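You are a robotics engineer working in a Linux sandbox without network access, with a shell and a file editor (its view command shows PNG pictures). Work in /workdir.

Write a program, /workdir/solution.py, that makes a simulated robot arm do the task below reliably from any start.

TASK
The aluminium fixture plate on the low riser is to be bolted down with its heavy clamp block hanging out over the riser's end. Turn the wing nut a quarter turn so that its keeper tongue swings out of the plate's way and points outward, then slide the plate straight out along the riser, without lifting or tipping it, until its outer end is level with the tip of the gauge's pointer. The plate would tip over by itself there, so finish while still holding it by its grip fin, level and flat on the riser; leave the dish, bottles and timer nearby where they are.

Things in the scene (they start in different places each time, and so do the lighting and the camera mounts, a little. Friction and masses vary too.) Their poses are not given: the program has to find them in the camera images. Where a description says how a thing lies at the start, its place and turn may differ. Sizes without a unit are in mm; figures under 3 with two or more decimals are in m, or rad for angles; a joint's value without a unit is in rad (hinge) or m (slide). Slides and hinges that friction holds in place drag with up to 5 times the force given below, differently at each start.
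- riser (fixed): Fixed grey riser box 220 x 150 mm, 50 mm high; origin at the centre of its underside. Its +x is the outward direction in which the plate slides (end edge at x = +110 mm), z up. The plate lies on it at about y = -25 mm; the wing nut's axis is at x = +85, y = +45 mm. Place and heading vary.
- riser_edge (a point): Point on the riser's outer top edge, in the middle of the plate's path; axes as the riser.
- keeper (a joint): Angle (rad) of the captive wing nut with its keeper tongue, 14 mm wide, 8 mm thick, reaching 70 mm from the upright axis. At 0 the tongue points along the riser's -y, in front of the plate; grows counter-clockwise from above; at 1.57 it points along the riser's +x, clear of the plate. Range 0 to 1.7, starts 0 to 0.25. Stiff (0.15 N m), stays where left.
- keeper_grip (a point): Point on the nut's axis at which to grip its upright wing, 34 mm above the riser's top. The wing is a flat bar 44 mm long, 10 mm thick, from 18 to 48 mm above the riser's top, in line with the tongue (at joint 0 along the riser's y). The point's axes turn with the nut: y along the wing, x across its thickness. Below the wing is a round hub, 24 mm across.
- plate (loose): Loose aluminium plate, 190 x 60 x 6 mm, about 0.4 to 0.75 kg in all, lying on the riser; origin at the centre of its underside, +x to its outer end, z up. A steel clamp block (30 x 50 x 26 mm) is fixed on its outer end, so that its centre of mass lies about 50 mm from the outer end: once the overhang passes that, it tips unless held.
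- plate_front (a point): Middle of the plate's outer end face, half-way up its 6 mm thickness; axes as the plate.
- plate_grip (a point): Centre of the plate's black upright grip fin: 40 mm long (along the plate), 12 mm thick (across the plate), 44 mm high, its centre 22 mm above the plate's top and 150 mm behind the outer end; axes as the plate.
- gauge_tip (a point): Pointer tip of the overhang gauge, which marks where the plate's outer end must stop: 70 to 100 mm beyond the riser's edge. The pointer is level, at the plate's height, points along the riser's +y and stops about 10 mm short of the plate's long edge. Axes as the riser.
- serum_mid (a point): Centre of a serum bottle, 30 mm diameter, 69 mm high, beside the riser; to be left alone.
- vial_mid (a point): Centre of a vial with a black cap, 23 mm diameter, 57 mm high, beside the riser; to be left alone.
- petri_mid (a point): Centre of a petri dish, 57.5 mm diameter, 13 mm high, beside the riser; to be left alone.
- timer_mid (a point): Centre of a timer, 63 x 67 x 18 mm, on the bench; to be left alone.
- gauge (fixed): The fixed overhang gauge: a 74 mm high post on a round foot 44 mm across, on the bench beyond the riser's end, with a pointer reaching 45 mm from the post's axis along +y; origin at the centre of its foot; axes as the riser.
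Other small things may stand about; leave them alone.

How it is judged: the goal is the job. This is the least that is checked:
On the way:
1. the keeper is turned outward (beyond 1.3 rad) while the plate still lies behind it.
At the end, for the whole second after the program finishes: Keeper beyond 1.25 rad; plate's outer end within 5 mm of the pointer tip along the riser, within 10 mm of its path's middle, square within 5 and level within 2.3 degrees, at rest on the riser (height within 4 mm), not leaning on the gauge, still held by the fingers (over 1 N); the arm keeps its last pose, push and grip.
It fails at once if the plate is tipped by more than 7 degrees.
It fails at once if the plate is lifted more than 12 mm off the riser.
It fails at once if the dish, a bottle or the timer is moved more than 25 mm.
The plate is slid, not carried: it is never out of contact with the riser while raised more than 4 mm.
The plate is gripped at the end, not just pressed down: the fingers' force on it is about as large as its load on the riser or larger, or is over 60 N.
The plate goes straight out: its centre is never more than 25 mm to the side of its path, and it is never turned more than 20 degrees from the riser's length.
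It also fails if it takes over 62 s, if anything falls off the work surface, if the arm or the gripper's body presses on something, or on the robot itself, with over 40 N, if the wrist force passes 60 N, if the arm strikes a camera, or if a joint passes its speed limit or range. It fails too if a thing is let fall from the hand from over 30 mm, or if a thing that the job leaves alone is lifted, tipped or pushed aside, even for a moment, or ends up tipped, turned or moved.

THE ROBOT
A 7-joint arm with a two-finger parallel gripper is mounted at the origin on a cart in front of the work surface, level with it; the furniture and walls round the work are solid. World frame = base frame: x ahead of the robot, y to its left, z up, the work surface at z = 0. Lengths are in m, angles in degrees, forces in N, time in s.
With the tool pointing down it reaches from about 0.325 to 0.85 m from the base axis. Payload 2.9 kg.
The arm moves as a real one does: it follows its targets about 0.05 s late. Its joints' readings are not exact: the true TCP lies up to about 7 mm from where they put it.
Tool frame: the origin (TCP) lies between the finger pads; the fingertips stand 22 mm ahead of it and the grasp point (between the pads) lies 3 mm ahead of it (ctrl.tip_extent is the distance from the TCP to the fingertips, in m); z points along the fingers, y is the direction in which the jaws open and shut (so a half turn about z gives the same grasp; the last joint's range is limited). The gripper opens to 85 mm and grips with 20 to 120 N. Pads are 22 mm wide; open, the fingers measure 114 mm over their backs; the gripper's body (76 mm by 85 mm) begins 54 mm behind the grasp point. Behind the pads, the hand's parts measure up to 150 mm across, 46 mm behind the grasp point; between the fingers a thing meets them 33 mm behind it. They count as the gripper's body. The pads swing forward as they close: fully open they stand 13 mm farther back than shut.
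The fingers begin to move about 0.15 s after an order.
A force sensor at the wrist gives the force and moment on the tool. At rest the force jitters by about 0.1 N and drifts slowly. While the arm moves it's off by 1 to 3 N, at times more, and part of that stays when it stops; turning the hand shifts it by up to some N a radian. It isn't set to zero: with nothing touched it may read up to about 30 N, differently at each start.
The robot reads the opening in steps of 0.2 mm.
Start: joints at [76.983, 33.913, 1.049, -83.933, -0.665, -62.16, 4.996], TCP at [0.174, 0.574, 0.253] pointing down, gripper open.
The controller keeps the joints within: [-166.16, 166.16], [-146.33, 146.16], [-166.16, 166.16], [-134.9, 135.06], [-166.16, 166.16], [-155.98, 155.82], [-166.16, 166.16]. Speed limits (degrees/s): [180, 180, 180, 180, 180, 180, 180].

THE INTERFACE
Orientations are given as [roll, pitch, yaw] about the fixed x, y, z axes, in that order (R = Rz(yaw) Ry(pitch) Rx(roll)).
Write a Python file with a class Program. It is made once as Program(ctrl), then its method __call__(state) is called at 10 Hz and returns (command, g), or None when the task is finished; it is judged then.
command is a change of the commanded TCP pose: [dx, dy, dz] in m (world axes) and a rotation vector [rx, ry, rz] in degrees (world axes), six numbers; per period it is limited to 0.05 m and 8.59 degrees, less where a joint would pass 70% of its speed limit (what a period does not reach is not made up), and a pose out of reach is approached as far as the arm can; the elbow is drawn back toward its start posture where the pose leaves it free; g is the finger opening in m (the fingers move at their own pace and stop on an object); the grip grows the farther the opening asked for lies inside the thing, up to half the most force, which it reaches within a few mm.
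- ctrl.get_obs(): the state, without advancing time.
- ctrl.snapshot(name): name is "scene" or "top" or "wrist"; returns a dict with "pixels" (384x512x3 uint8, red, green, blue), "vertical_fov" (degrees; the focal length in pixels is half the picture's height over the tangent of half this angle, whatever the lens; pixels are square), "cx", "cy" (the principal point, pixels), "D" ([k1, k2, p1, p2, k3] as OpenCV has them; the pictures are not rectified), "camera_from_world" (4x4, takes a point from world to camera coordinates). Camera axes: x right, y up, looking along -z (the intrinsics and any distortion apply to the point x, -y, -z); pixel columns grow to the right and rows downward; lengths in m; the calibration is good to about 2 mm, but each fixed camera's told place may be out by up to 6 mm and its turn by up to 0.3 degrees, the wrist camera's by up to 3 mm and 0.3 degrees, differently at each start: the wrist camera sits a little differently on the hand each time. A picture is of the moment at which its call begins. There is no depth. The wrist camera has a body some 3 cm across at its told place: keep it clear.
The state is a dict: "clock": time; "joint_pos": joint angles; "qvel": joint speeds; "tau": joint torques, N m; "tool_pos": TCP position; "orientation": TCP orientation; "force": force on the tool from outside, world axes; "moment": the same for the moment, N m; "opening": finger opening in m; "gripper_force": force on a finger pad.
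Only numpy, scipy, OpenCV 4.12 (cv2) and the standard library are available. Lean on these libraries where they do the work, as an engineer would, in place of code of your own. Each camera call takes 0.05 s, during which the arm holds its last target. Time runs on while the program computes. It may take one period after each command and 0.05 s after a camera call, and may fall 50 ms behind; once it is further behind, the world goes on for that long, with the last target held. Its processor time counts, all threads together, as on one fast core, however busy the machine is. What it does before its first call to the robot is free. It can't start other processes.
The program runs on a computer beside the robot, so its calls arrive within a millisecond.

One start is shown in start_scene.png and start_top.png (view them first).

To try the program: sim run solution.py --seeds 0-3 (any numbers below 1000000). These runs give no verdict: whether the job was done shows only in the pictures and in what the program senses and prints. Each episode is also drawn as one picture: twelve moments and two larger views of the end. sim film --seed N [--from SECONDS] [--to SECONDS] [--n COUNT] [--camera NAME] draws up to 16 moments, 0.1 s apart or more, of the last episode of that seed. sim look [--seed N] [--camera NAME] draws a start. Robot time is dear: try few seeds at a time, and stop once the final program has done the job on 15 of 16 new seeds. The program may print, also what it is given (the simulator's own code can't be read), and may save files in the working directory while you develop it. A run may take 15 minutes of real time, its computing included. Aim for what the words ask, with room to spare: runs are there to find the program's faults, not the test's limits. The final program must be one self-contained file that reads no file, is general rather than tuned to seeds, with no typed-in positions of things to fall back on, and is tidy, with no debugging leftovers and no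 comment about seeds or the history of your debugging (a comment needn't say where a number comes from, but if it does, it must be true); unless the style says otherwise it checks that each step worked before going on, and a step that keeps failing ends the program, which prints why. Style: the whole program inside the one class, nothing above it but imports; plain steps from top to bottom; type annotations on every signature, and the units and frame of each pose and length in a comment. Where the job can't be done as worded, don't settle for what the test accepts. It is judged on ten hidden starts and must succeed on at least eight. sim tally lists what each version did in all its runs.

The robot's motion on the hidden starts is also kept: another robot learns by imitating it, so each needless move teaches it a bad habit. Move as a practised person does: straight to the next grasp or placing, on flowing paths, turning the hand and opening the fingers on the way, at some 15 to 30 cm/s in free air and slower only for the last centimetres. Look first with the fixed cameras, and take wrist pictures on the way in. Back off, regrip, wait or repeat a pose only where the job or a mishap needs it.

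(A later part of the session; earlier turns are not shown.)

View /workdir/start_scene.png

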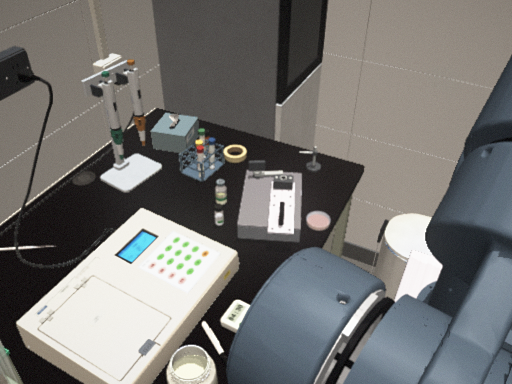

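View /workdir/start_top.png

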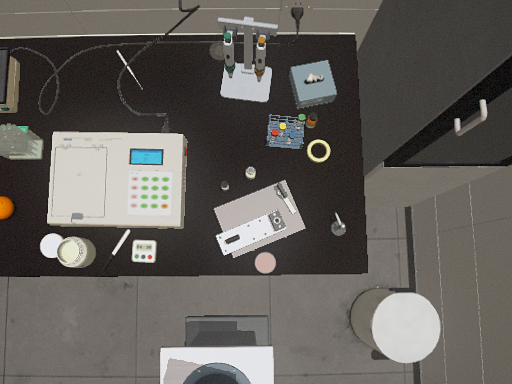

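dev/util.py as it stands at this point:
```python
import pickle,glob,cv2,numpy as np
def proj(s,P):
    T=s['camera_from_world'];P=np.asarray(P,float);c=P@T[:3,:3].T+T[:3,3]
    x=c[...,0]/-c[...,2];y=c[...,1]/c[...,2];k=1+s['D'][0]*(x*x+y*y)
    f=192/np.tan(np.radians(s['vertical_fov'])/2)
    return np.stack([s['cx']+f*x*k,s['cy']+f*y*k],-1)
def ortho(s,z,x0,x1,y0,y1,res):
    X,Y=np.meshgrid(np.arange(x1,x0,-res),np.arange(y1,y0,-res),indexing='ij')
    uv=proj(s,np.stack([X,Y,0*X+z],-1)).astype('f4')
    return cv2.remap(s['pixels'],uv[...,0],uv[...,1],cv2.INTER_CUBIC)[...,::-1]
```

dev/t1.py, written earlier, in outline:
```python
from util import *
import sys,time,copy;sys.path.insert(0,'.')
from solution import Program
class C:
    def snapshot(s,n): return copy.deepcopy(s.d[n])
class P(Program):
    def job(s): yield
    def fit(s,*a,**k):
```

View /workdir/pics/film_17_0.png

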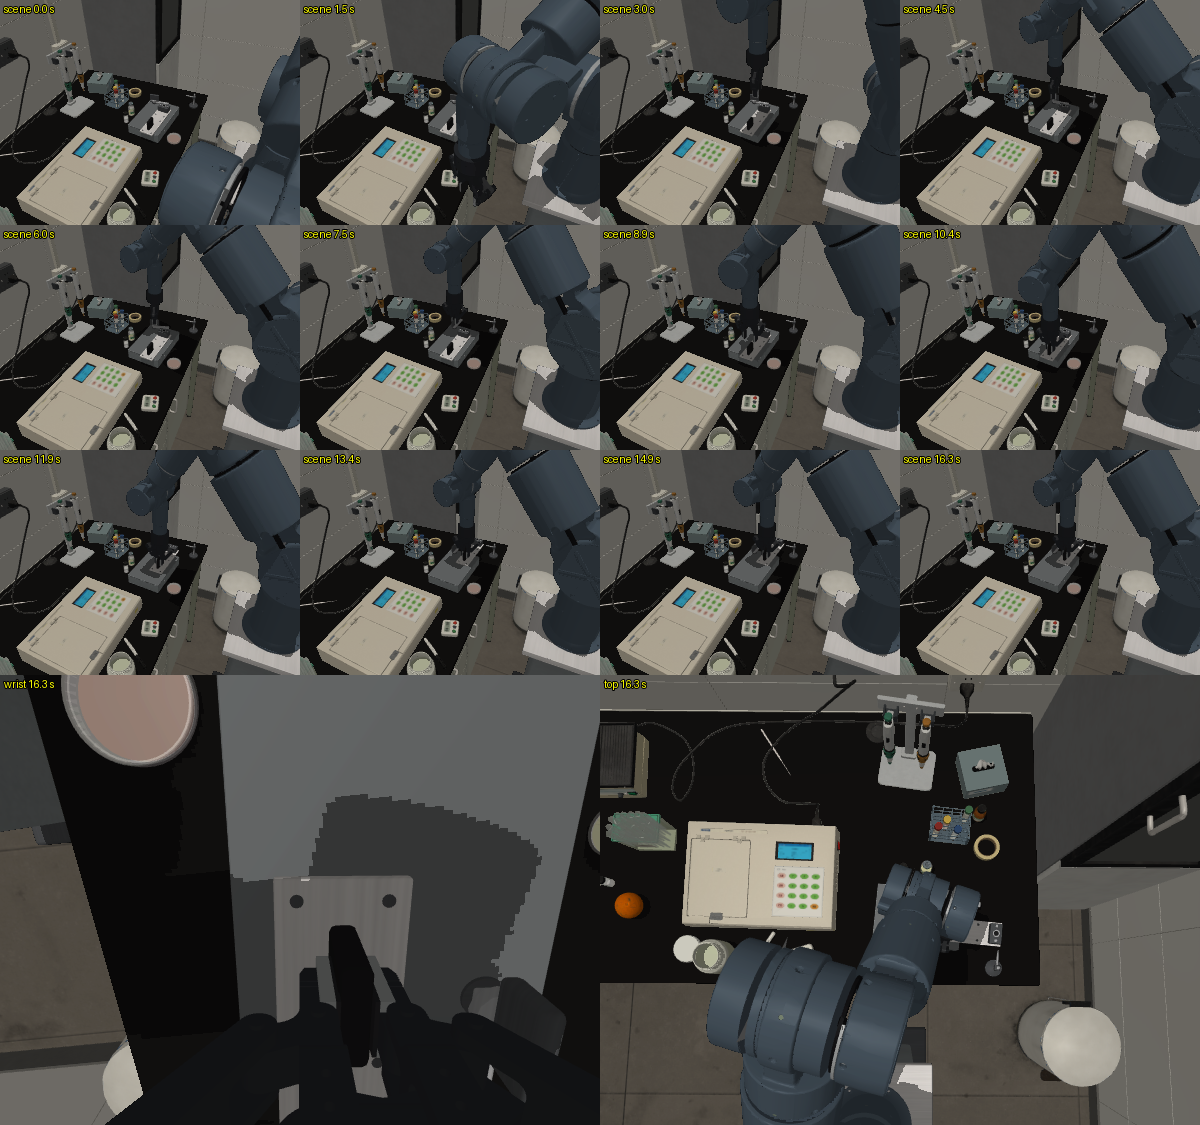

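```bash
cd /workdir; cat > dev/j.py <<'E'
from util import *
import sys
log,shots,me=pickle.load(open(f'data/r{int(sys.argv[1]):03d}.pkl','rb'))
f=lambda v,w=6,p=1:''.join(f'{x:{w}.{p}f}' for x in v)
for b in log:
    s=b['st']
    if s['clock']>float(sys.argv[2]): print(f"{s['clock']:5.2f}",f(s['joint_pos'],8,2),'|',f(s['tau']))
ims=[]
for n,t,s in shots:
    if n=='top':
        c=proj(s,log[-1]['aim'][:3]+[0,-.1,0]).astype(int);ims.append(cv2.resize(s['pixels'][c[1]-60:c[1]+40,c[0]-40:c[0]+50,::-1],None,fx=6,fy=6,interpolation=cv2.INTER_CUBIC))
cv2.imwrite('pics/z.png',np.hstack(ims[1:]))
E
python3 dev/j.py 0 11.5
```

View /workdir/pics/z.png

```text
11.59    -4.53   40.23   -1.61 -107.34    1.97  -32.36  -92.42 |  -28.3 -32.5 -24.2  29.5   4.2  -6.5  -1.0
11.69    -5.38   40.29   -1.64 -107.19    2.01  -32.46  -93.28 |  -27.9 -32.6 -24.2  29.6   4.2  -6.4  -1.0
11.79    -6.21   40.38   -1.66 -106.99    2.03  -32.58  -94.14 |  -28.2 -33.6 -24.4  29.3   4.2  -6.4  -1.0
11.89    -7.04   40.46   -1.68 -106.79    2.05  -32.70  -94.99 |  -28.3 -34.0 -24.5  29.2   4.2  -6.4  -1.0
11.99    -7.87   40.54   -1.70 -106.60    2.07  -32.82  -95.83 |  -27.9 -33.9 -24.4  29.4   4.2  -6.4  -1.0
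12.09    -8.68   40.62   -1.72 -106.40    2.09  -32.94  -96.64 |  -27.5 -33.9 -24.3  29.5   4.2  -6.4  -1.0
12.19    -9.45   40.71   -1.74 -106.18    2.11  -33.07  -97.41 |  -27.2 -34.0 -24.3  29.7   4.2  -6.4  -1.0
12.29   -10.17   40.81   -1.75 -105.96    2.12  -33.21  -98.14 |  -27.0 -34.3 -24.3  29.7   4.2  -6.3  -1.0
12.39   -10.84   40.90   -1.77 -105.73    2.14  -33.35  -98.82 |  -26.7 -34.6 -24.3  29.7   4.2  -6.3  -1.0
12.49   -11.46   40.99   -1.79 -105.51    2.16  -33.48  -99.45 |  -26.3 -34.8 -24.3  29.7   4.2  -6.3  -1.0
12.59   -12.01   41.08   -1.81 -105.31    2.18  -33.60 -100.03 |  -25.9 -35.1 -24.3  29.7   4.2  -6.3  -1.0
12.69   -12.48   41.16   -1.85 -105.11    2.22  -33.72 -100.54 |  -25.5 -35.3 -24.4  29.7   4.2  -6.3  -1.0
12.79   -12.88   41.24   -1.88 -104.94    2.26  -33.82 -100.98 |  -25.1 -35.5 -24.4  29.8   4.2  -6.3  -0.9
12.89   -13.19   41.31   -1.93 -104.79    2.31  -33.91 -101.35 |  -24.7 -35.8 -24.4  29.7   4.2  -6.2  -0.9
12.99   -13.41   41.37   -1.98 -104.65    2.37  -33.99 -101.66 |  -24.3 -36.0 -24.4  29.6   4.2  -6.2  -0.9
13.09   -13.55   41.41   -2.04 -104.55    2.44  -34.04 -101.89 |  -23.9 -36.2 -24.5  29.6   4.2  -6.2  -0.9
13.19   -13.59   41.45   -2.11 -104.48    2.52  -34.08 -102.05 |  -23.3 -36.3 -24.5  29.5   4.2  -6.2  -0.9
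13.29   -13.58   41.48   -2.18 -104.44    2.62  -34.10 -102.15 |  -17.0 -36.0 -25.1  29.6   4.1  -6.2  -0.9
13.39   -13.58   41.51   -2.26 -104.39    2.71  -34.10 -102.24 |  -12.2 -36.0 -24.7  29.6   4.2  -6.4  -0.9
13.49   -13.58   41.53   -2.33 -104.36    2.80  -34.11 -102.30 |   -4.0 -36.1 -25.1  29.3   4.2  -6.4  -0.9
13.59   -13.58   41.55   -2.41 -104.32    2.89  -34.11 -102.35 |    5.1 -36.0 -25.0  29.2   4.2  -6.5  -0.9
13.69   -13.58   41.58   -2.48 -104.29    2.98  -34.10 -102.38 |   15.2 -35.9 -25.1  29.1   4.2  -6.5  -0.9
13.89   -13.58   41.59   -2.53 -104.27    3.03  -34.11 -102.39 |   16.3 -34.9 -28.3  29.4   5.4  -6.7  -1.0
13.99   -13.58   41.61   -2.60 -104.24    3.15  -34.11 -102.48 |   20.1 -35.4 -25.0  29.2   3.8  -6.9  -0.9
14.09   -13.58   41.64   -2.69 -104.21    3.21  -34.11 -102.54 |   23.6 -36.1 -24.7  29.2   4.2  -7.2  -0.9
14.19   -13.58   41.66   -2.74 -104.18    3.29  -34.12 -102.60 |   26.9 -35.6 -25.2  29.2   4.1  -7.4  -0.9
14.29   -13.55   41.68   -2.81 -104.15    3.35  -34.11 -102.65 |   21.9 -35.9 -24.4  29.3   4.3  -7.6  -0.9
14.39   -13.49   41.70   -2.88 -104.13    3.40  -34.12 -102.71 |   21.8 -36.1 -24.2  29.5   4.3  -7.8  -0.9
14.49   -13.45   41.72   -2.94 -104.10    3.47  -34.12 -102.77 |   21.9 -35.9 -24.1  29.5   4.4  -8.0  -0.9
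14.59   -13.42   41.74   -2.99 -104.08    3.53  -34.14 -102.83 |   22.0 -35.9 -24.1  29.6   4.4  -6.8  -0.9
14.69   -13.39   41.76   -3.04 -104.03    3.58  -34.19 -102.91 |   22.2 -36.7 -24.4  28.7   4.5  -6.7  -0.9
14.79   -13.35   41.78   -3.09 -104.01    3.64  -34.19 -102.96 |   22.1 -36.5 -24.3  29.0   4.5  -6.8  -0.9
14.89   -13.32   41.80   -3.13 -103.99    3.69  -34.20 -103.01 |   22.1 -36.3 -24.3  29.1   4.5  -7.0  -0.9
```

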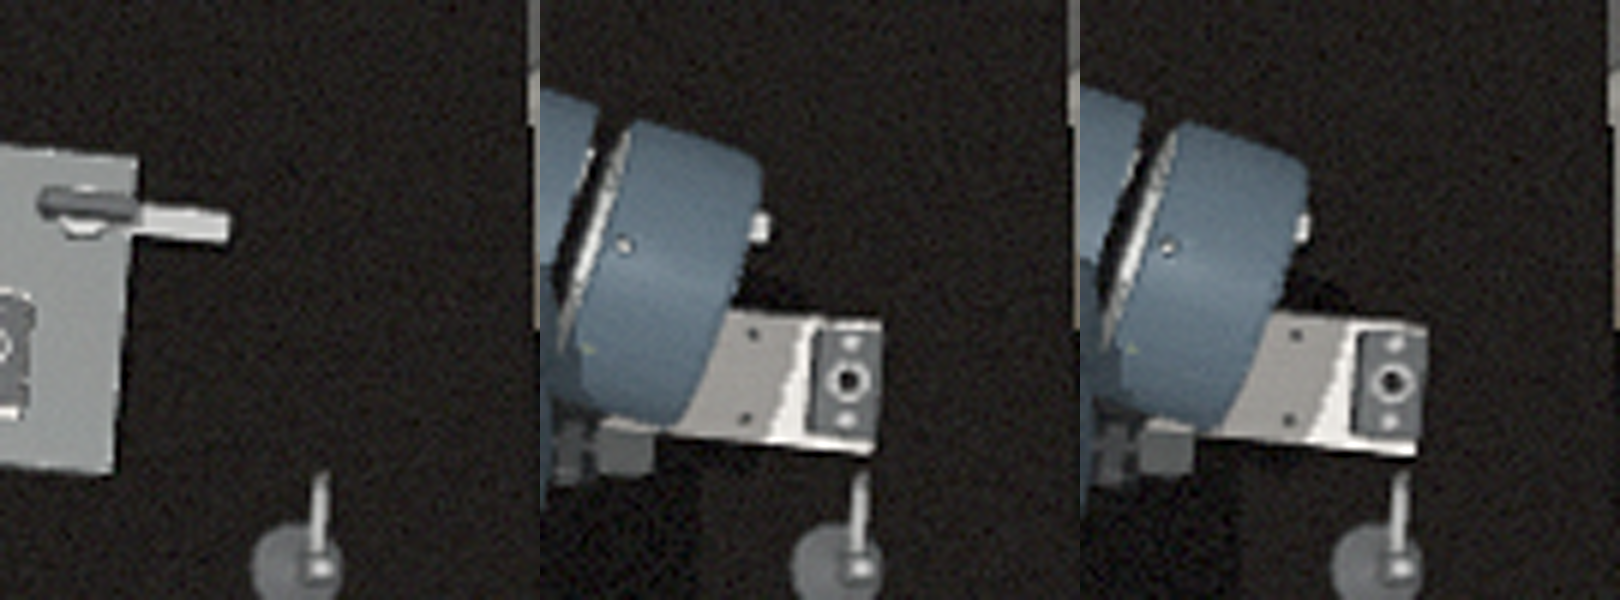

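```bash
cd /workdir; sim film --seed 0 --from 15.1 --to 16.3 --n 4 --camera top; cat > dev/e.py <<'E'
from t1 import *
log,shots,me=pickle.load(open(f'data/r000.pkl','rb'))
p=P(C());p.mount_error=me
tops=[s for n,t,s in shots if n=='top'];L=p.find_fixture(tops[0]);px=p.find_pointer(tops[0],L);print(L*U,px)
last=None
for b in log:
    if last is None or (b['layout']!=last).any(): print(b['st']['clock'],b['layout']*U)
    last=b['layout']
ims=[]
for s in tops[2:]:
    G=L.copy();G[4:]=px-.095,-.025,0,1.57
    F,seen=p.fit_layout(s,G,np.array([1e-6]*4+[.005,.005,.03,1e-6]),2);print(F*U,seen,p.find_pointer(s,L),(F[4]+.095-px)*1e3)
for n,t,s in shots[-5:]:
    if n=='wrist':
        p.layout=last.copy();s['camera_from_world'][:3,3]+=me;s['hidden']=(((0,240),(512,384)),)
        F,seen=p.fit_layout(s,last,np.array([1e-6,1e-6,.005,1e-6,.005,.005,.03,1e-6]),10);print(F*U,seen)
E
python3 dev/e.py; ls -t pics | head -3
```

```text
picture: /workdir/pics/part_0_0.png
[ 525.7 -119.6    0.   -95.5  -30.9  -24.3    0.1   11.5] 0.20871036468524495
0.0 [ 525.7 -119.6    0.   -95.5  -30.9  -24.3    0.1   11.5]
3.1917 [ 518.5 -124.2   -2.1  -95.3  -31.   -24.     0.2   12.1]
3.6417 [ 517.4 -123.7   -3.6  -95.3  -31.3  -23.8    0.5   11.2]
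3.9917 [ 516.8 -123.2   -3.8  -95.4  -31.2  -23.6    0.1   11.6]
7.6417 [ 516.8 -123.2   -3.8  -95.4  -31.2  -23.6    0.1   90. ]
8.5417 [ 518.3 -123.3   -4.3  -95.3  -30.7  -23.9    0.2   90. ]
8.7917 [ 518.6 -124.1   -4.   -95.2  -31.3  -23.9    0.3   90. ]
10.1917 [ 518.6 -124.1   -4.   -95.2  113.7  -25.     0.    90. ]
[ 525.7 -119.6    0.   -95.5  117.1  -27.1    0.8   90. ] 0.375 0.20866082974854852 3.3398736491683234
[ 525.7 -119.6    0.   -95.5  118.5  -27.7    0.8   90. ] 0.363013698630137 0.2086568959418652 4.742928478093433
[ 518.6 -124.1   -2.2  -95.2  114.1  -25.6    0.2   90. ] 0.8620689655172413
[ 518.6 -124.1   -2.   -95.2  115.7  -26.1    0.1   90. ] 0.8505747126436781
part_0_0.png
z.png
film_17_0.png
```

View /workdir/pics/part_0_0.png

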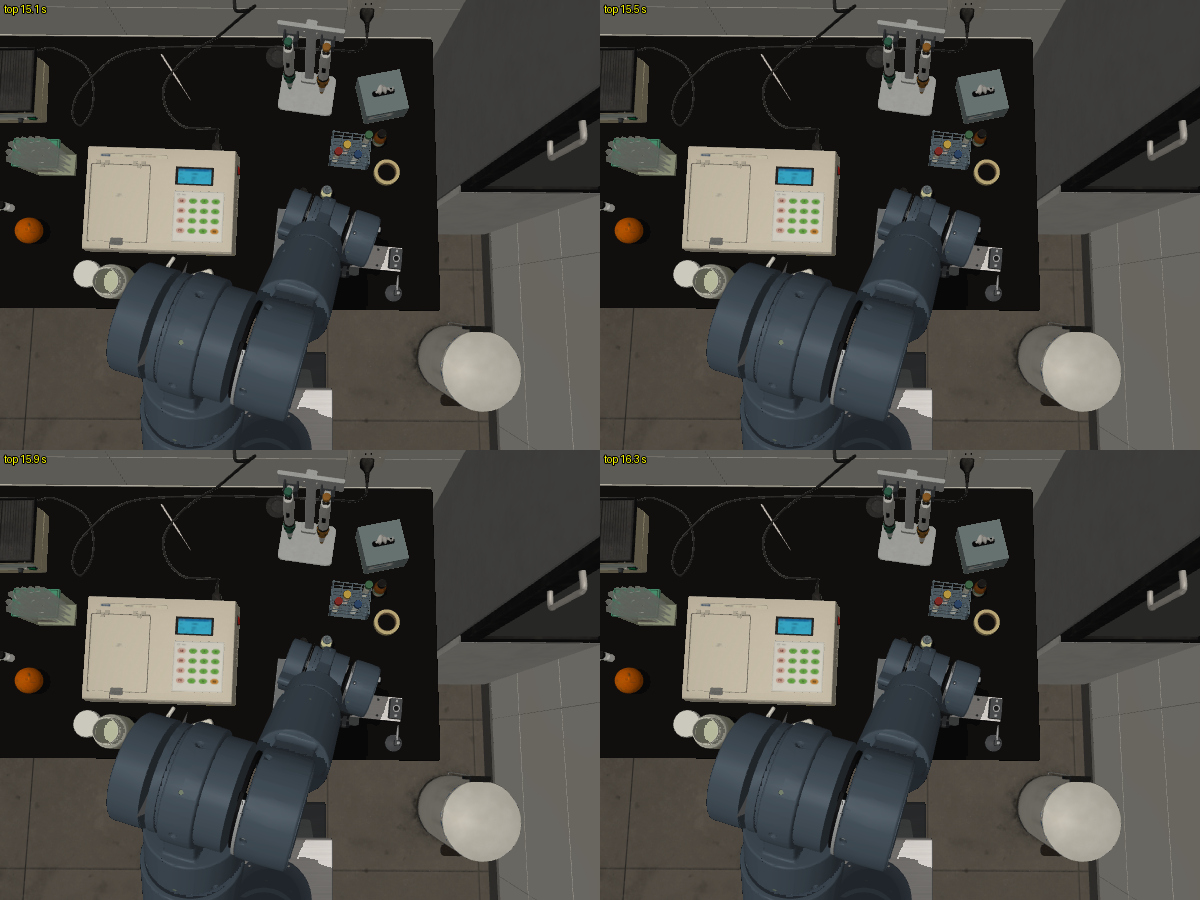

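```bash
cd /workdir; python3 - <<'E'
import cv2,numpy as np
im=cv2.imread('pics/part_0_0.png').astype(int)
F=[im[r*450+20:r*450+450,c*600:c*600+600] for r in (0,1) for c in (0,1)]
for a,b in zip(F,F[1:]): print((abs(a-b).max(2)>10).sum())
E
sim film --seed 0 --from 13.9 --to 15.1 --n 4 --camera top;python3 - <<'E'
import cv2,numpy as np,glob,os
f=max(glob.glob('/workdir/pics/part*'),key=os.path.getmtime)
im=cv2.imread(f).astype(int)
F=[im[r*450+20:r*450+450,c*600:c*600+600] for r in (0,1) for c in (0,1)]
for a,b in zip(F,F[1:]): print((abs(a-b).max(2)>10).sum())
E
```

```text
3
1
0
picture: /workdir/pics/part_1_0.png
2153
2298
1247
```

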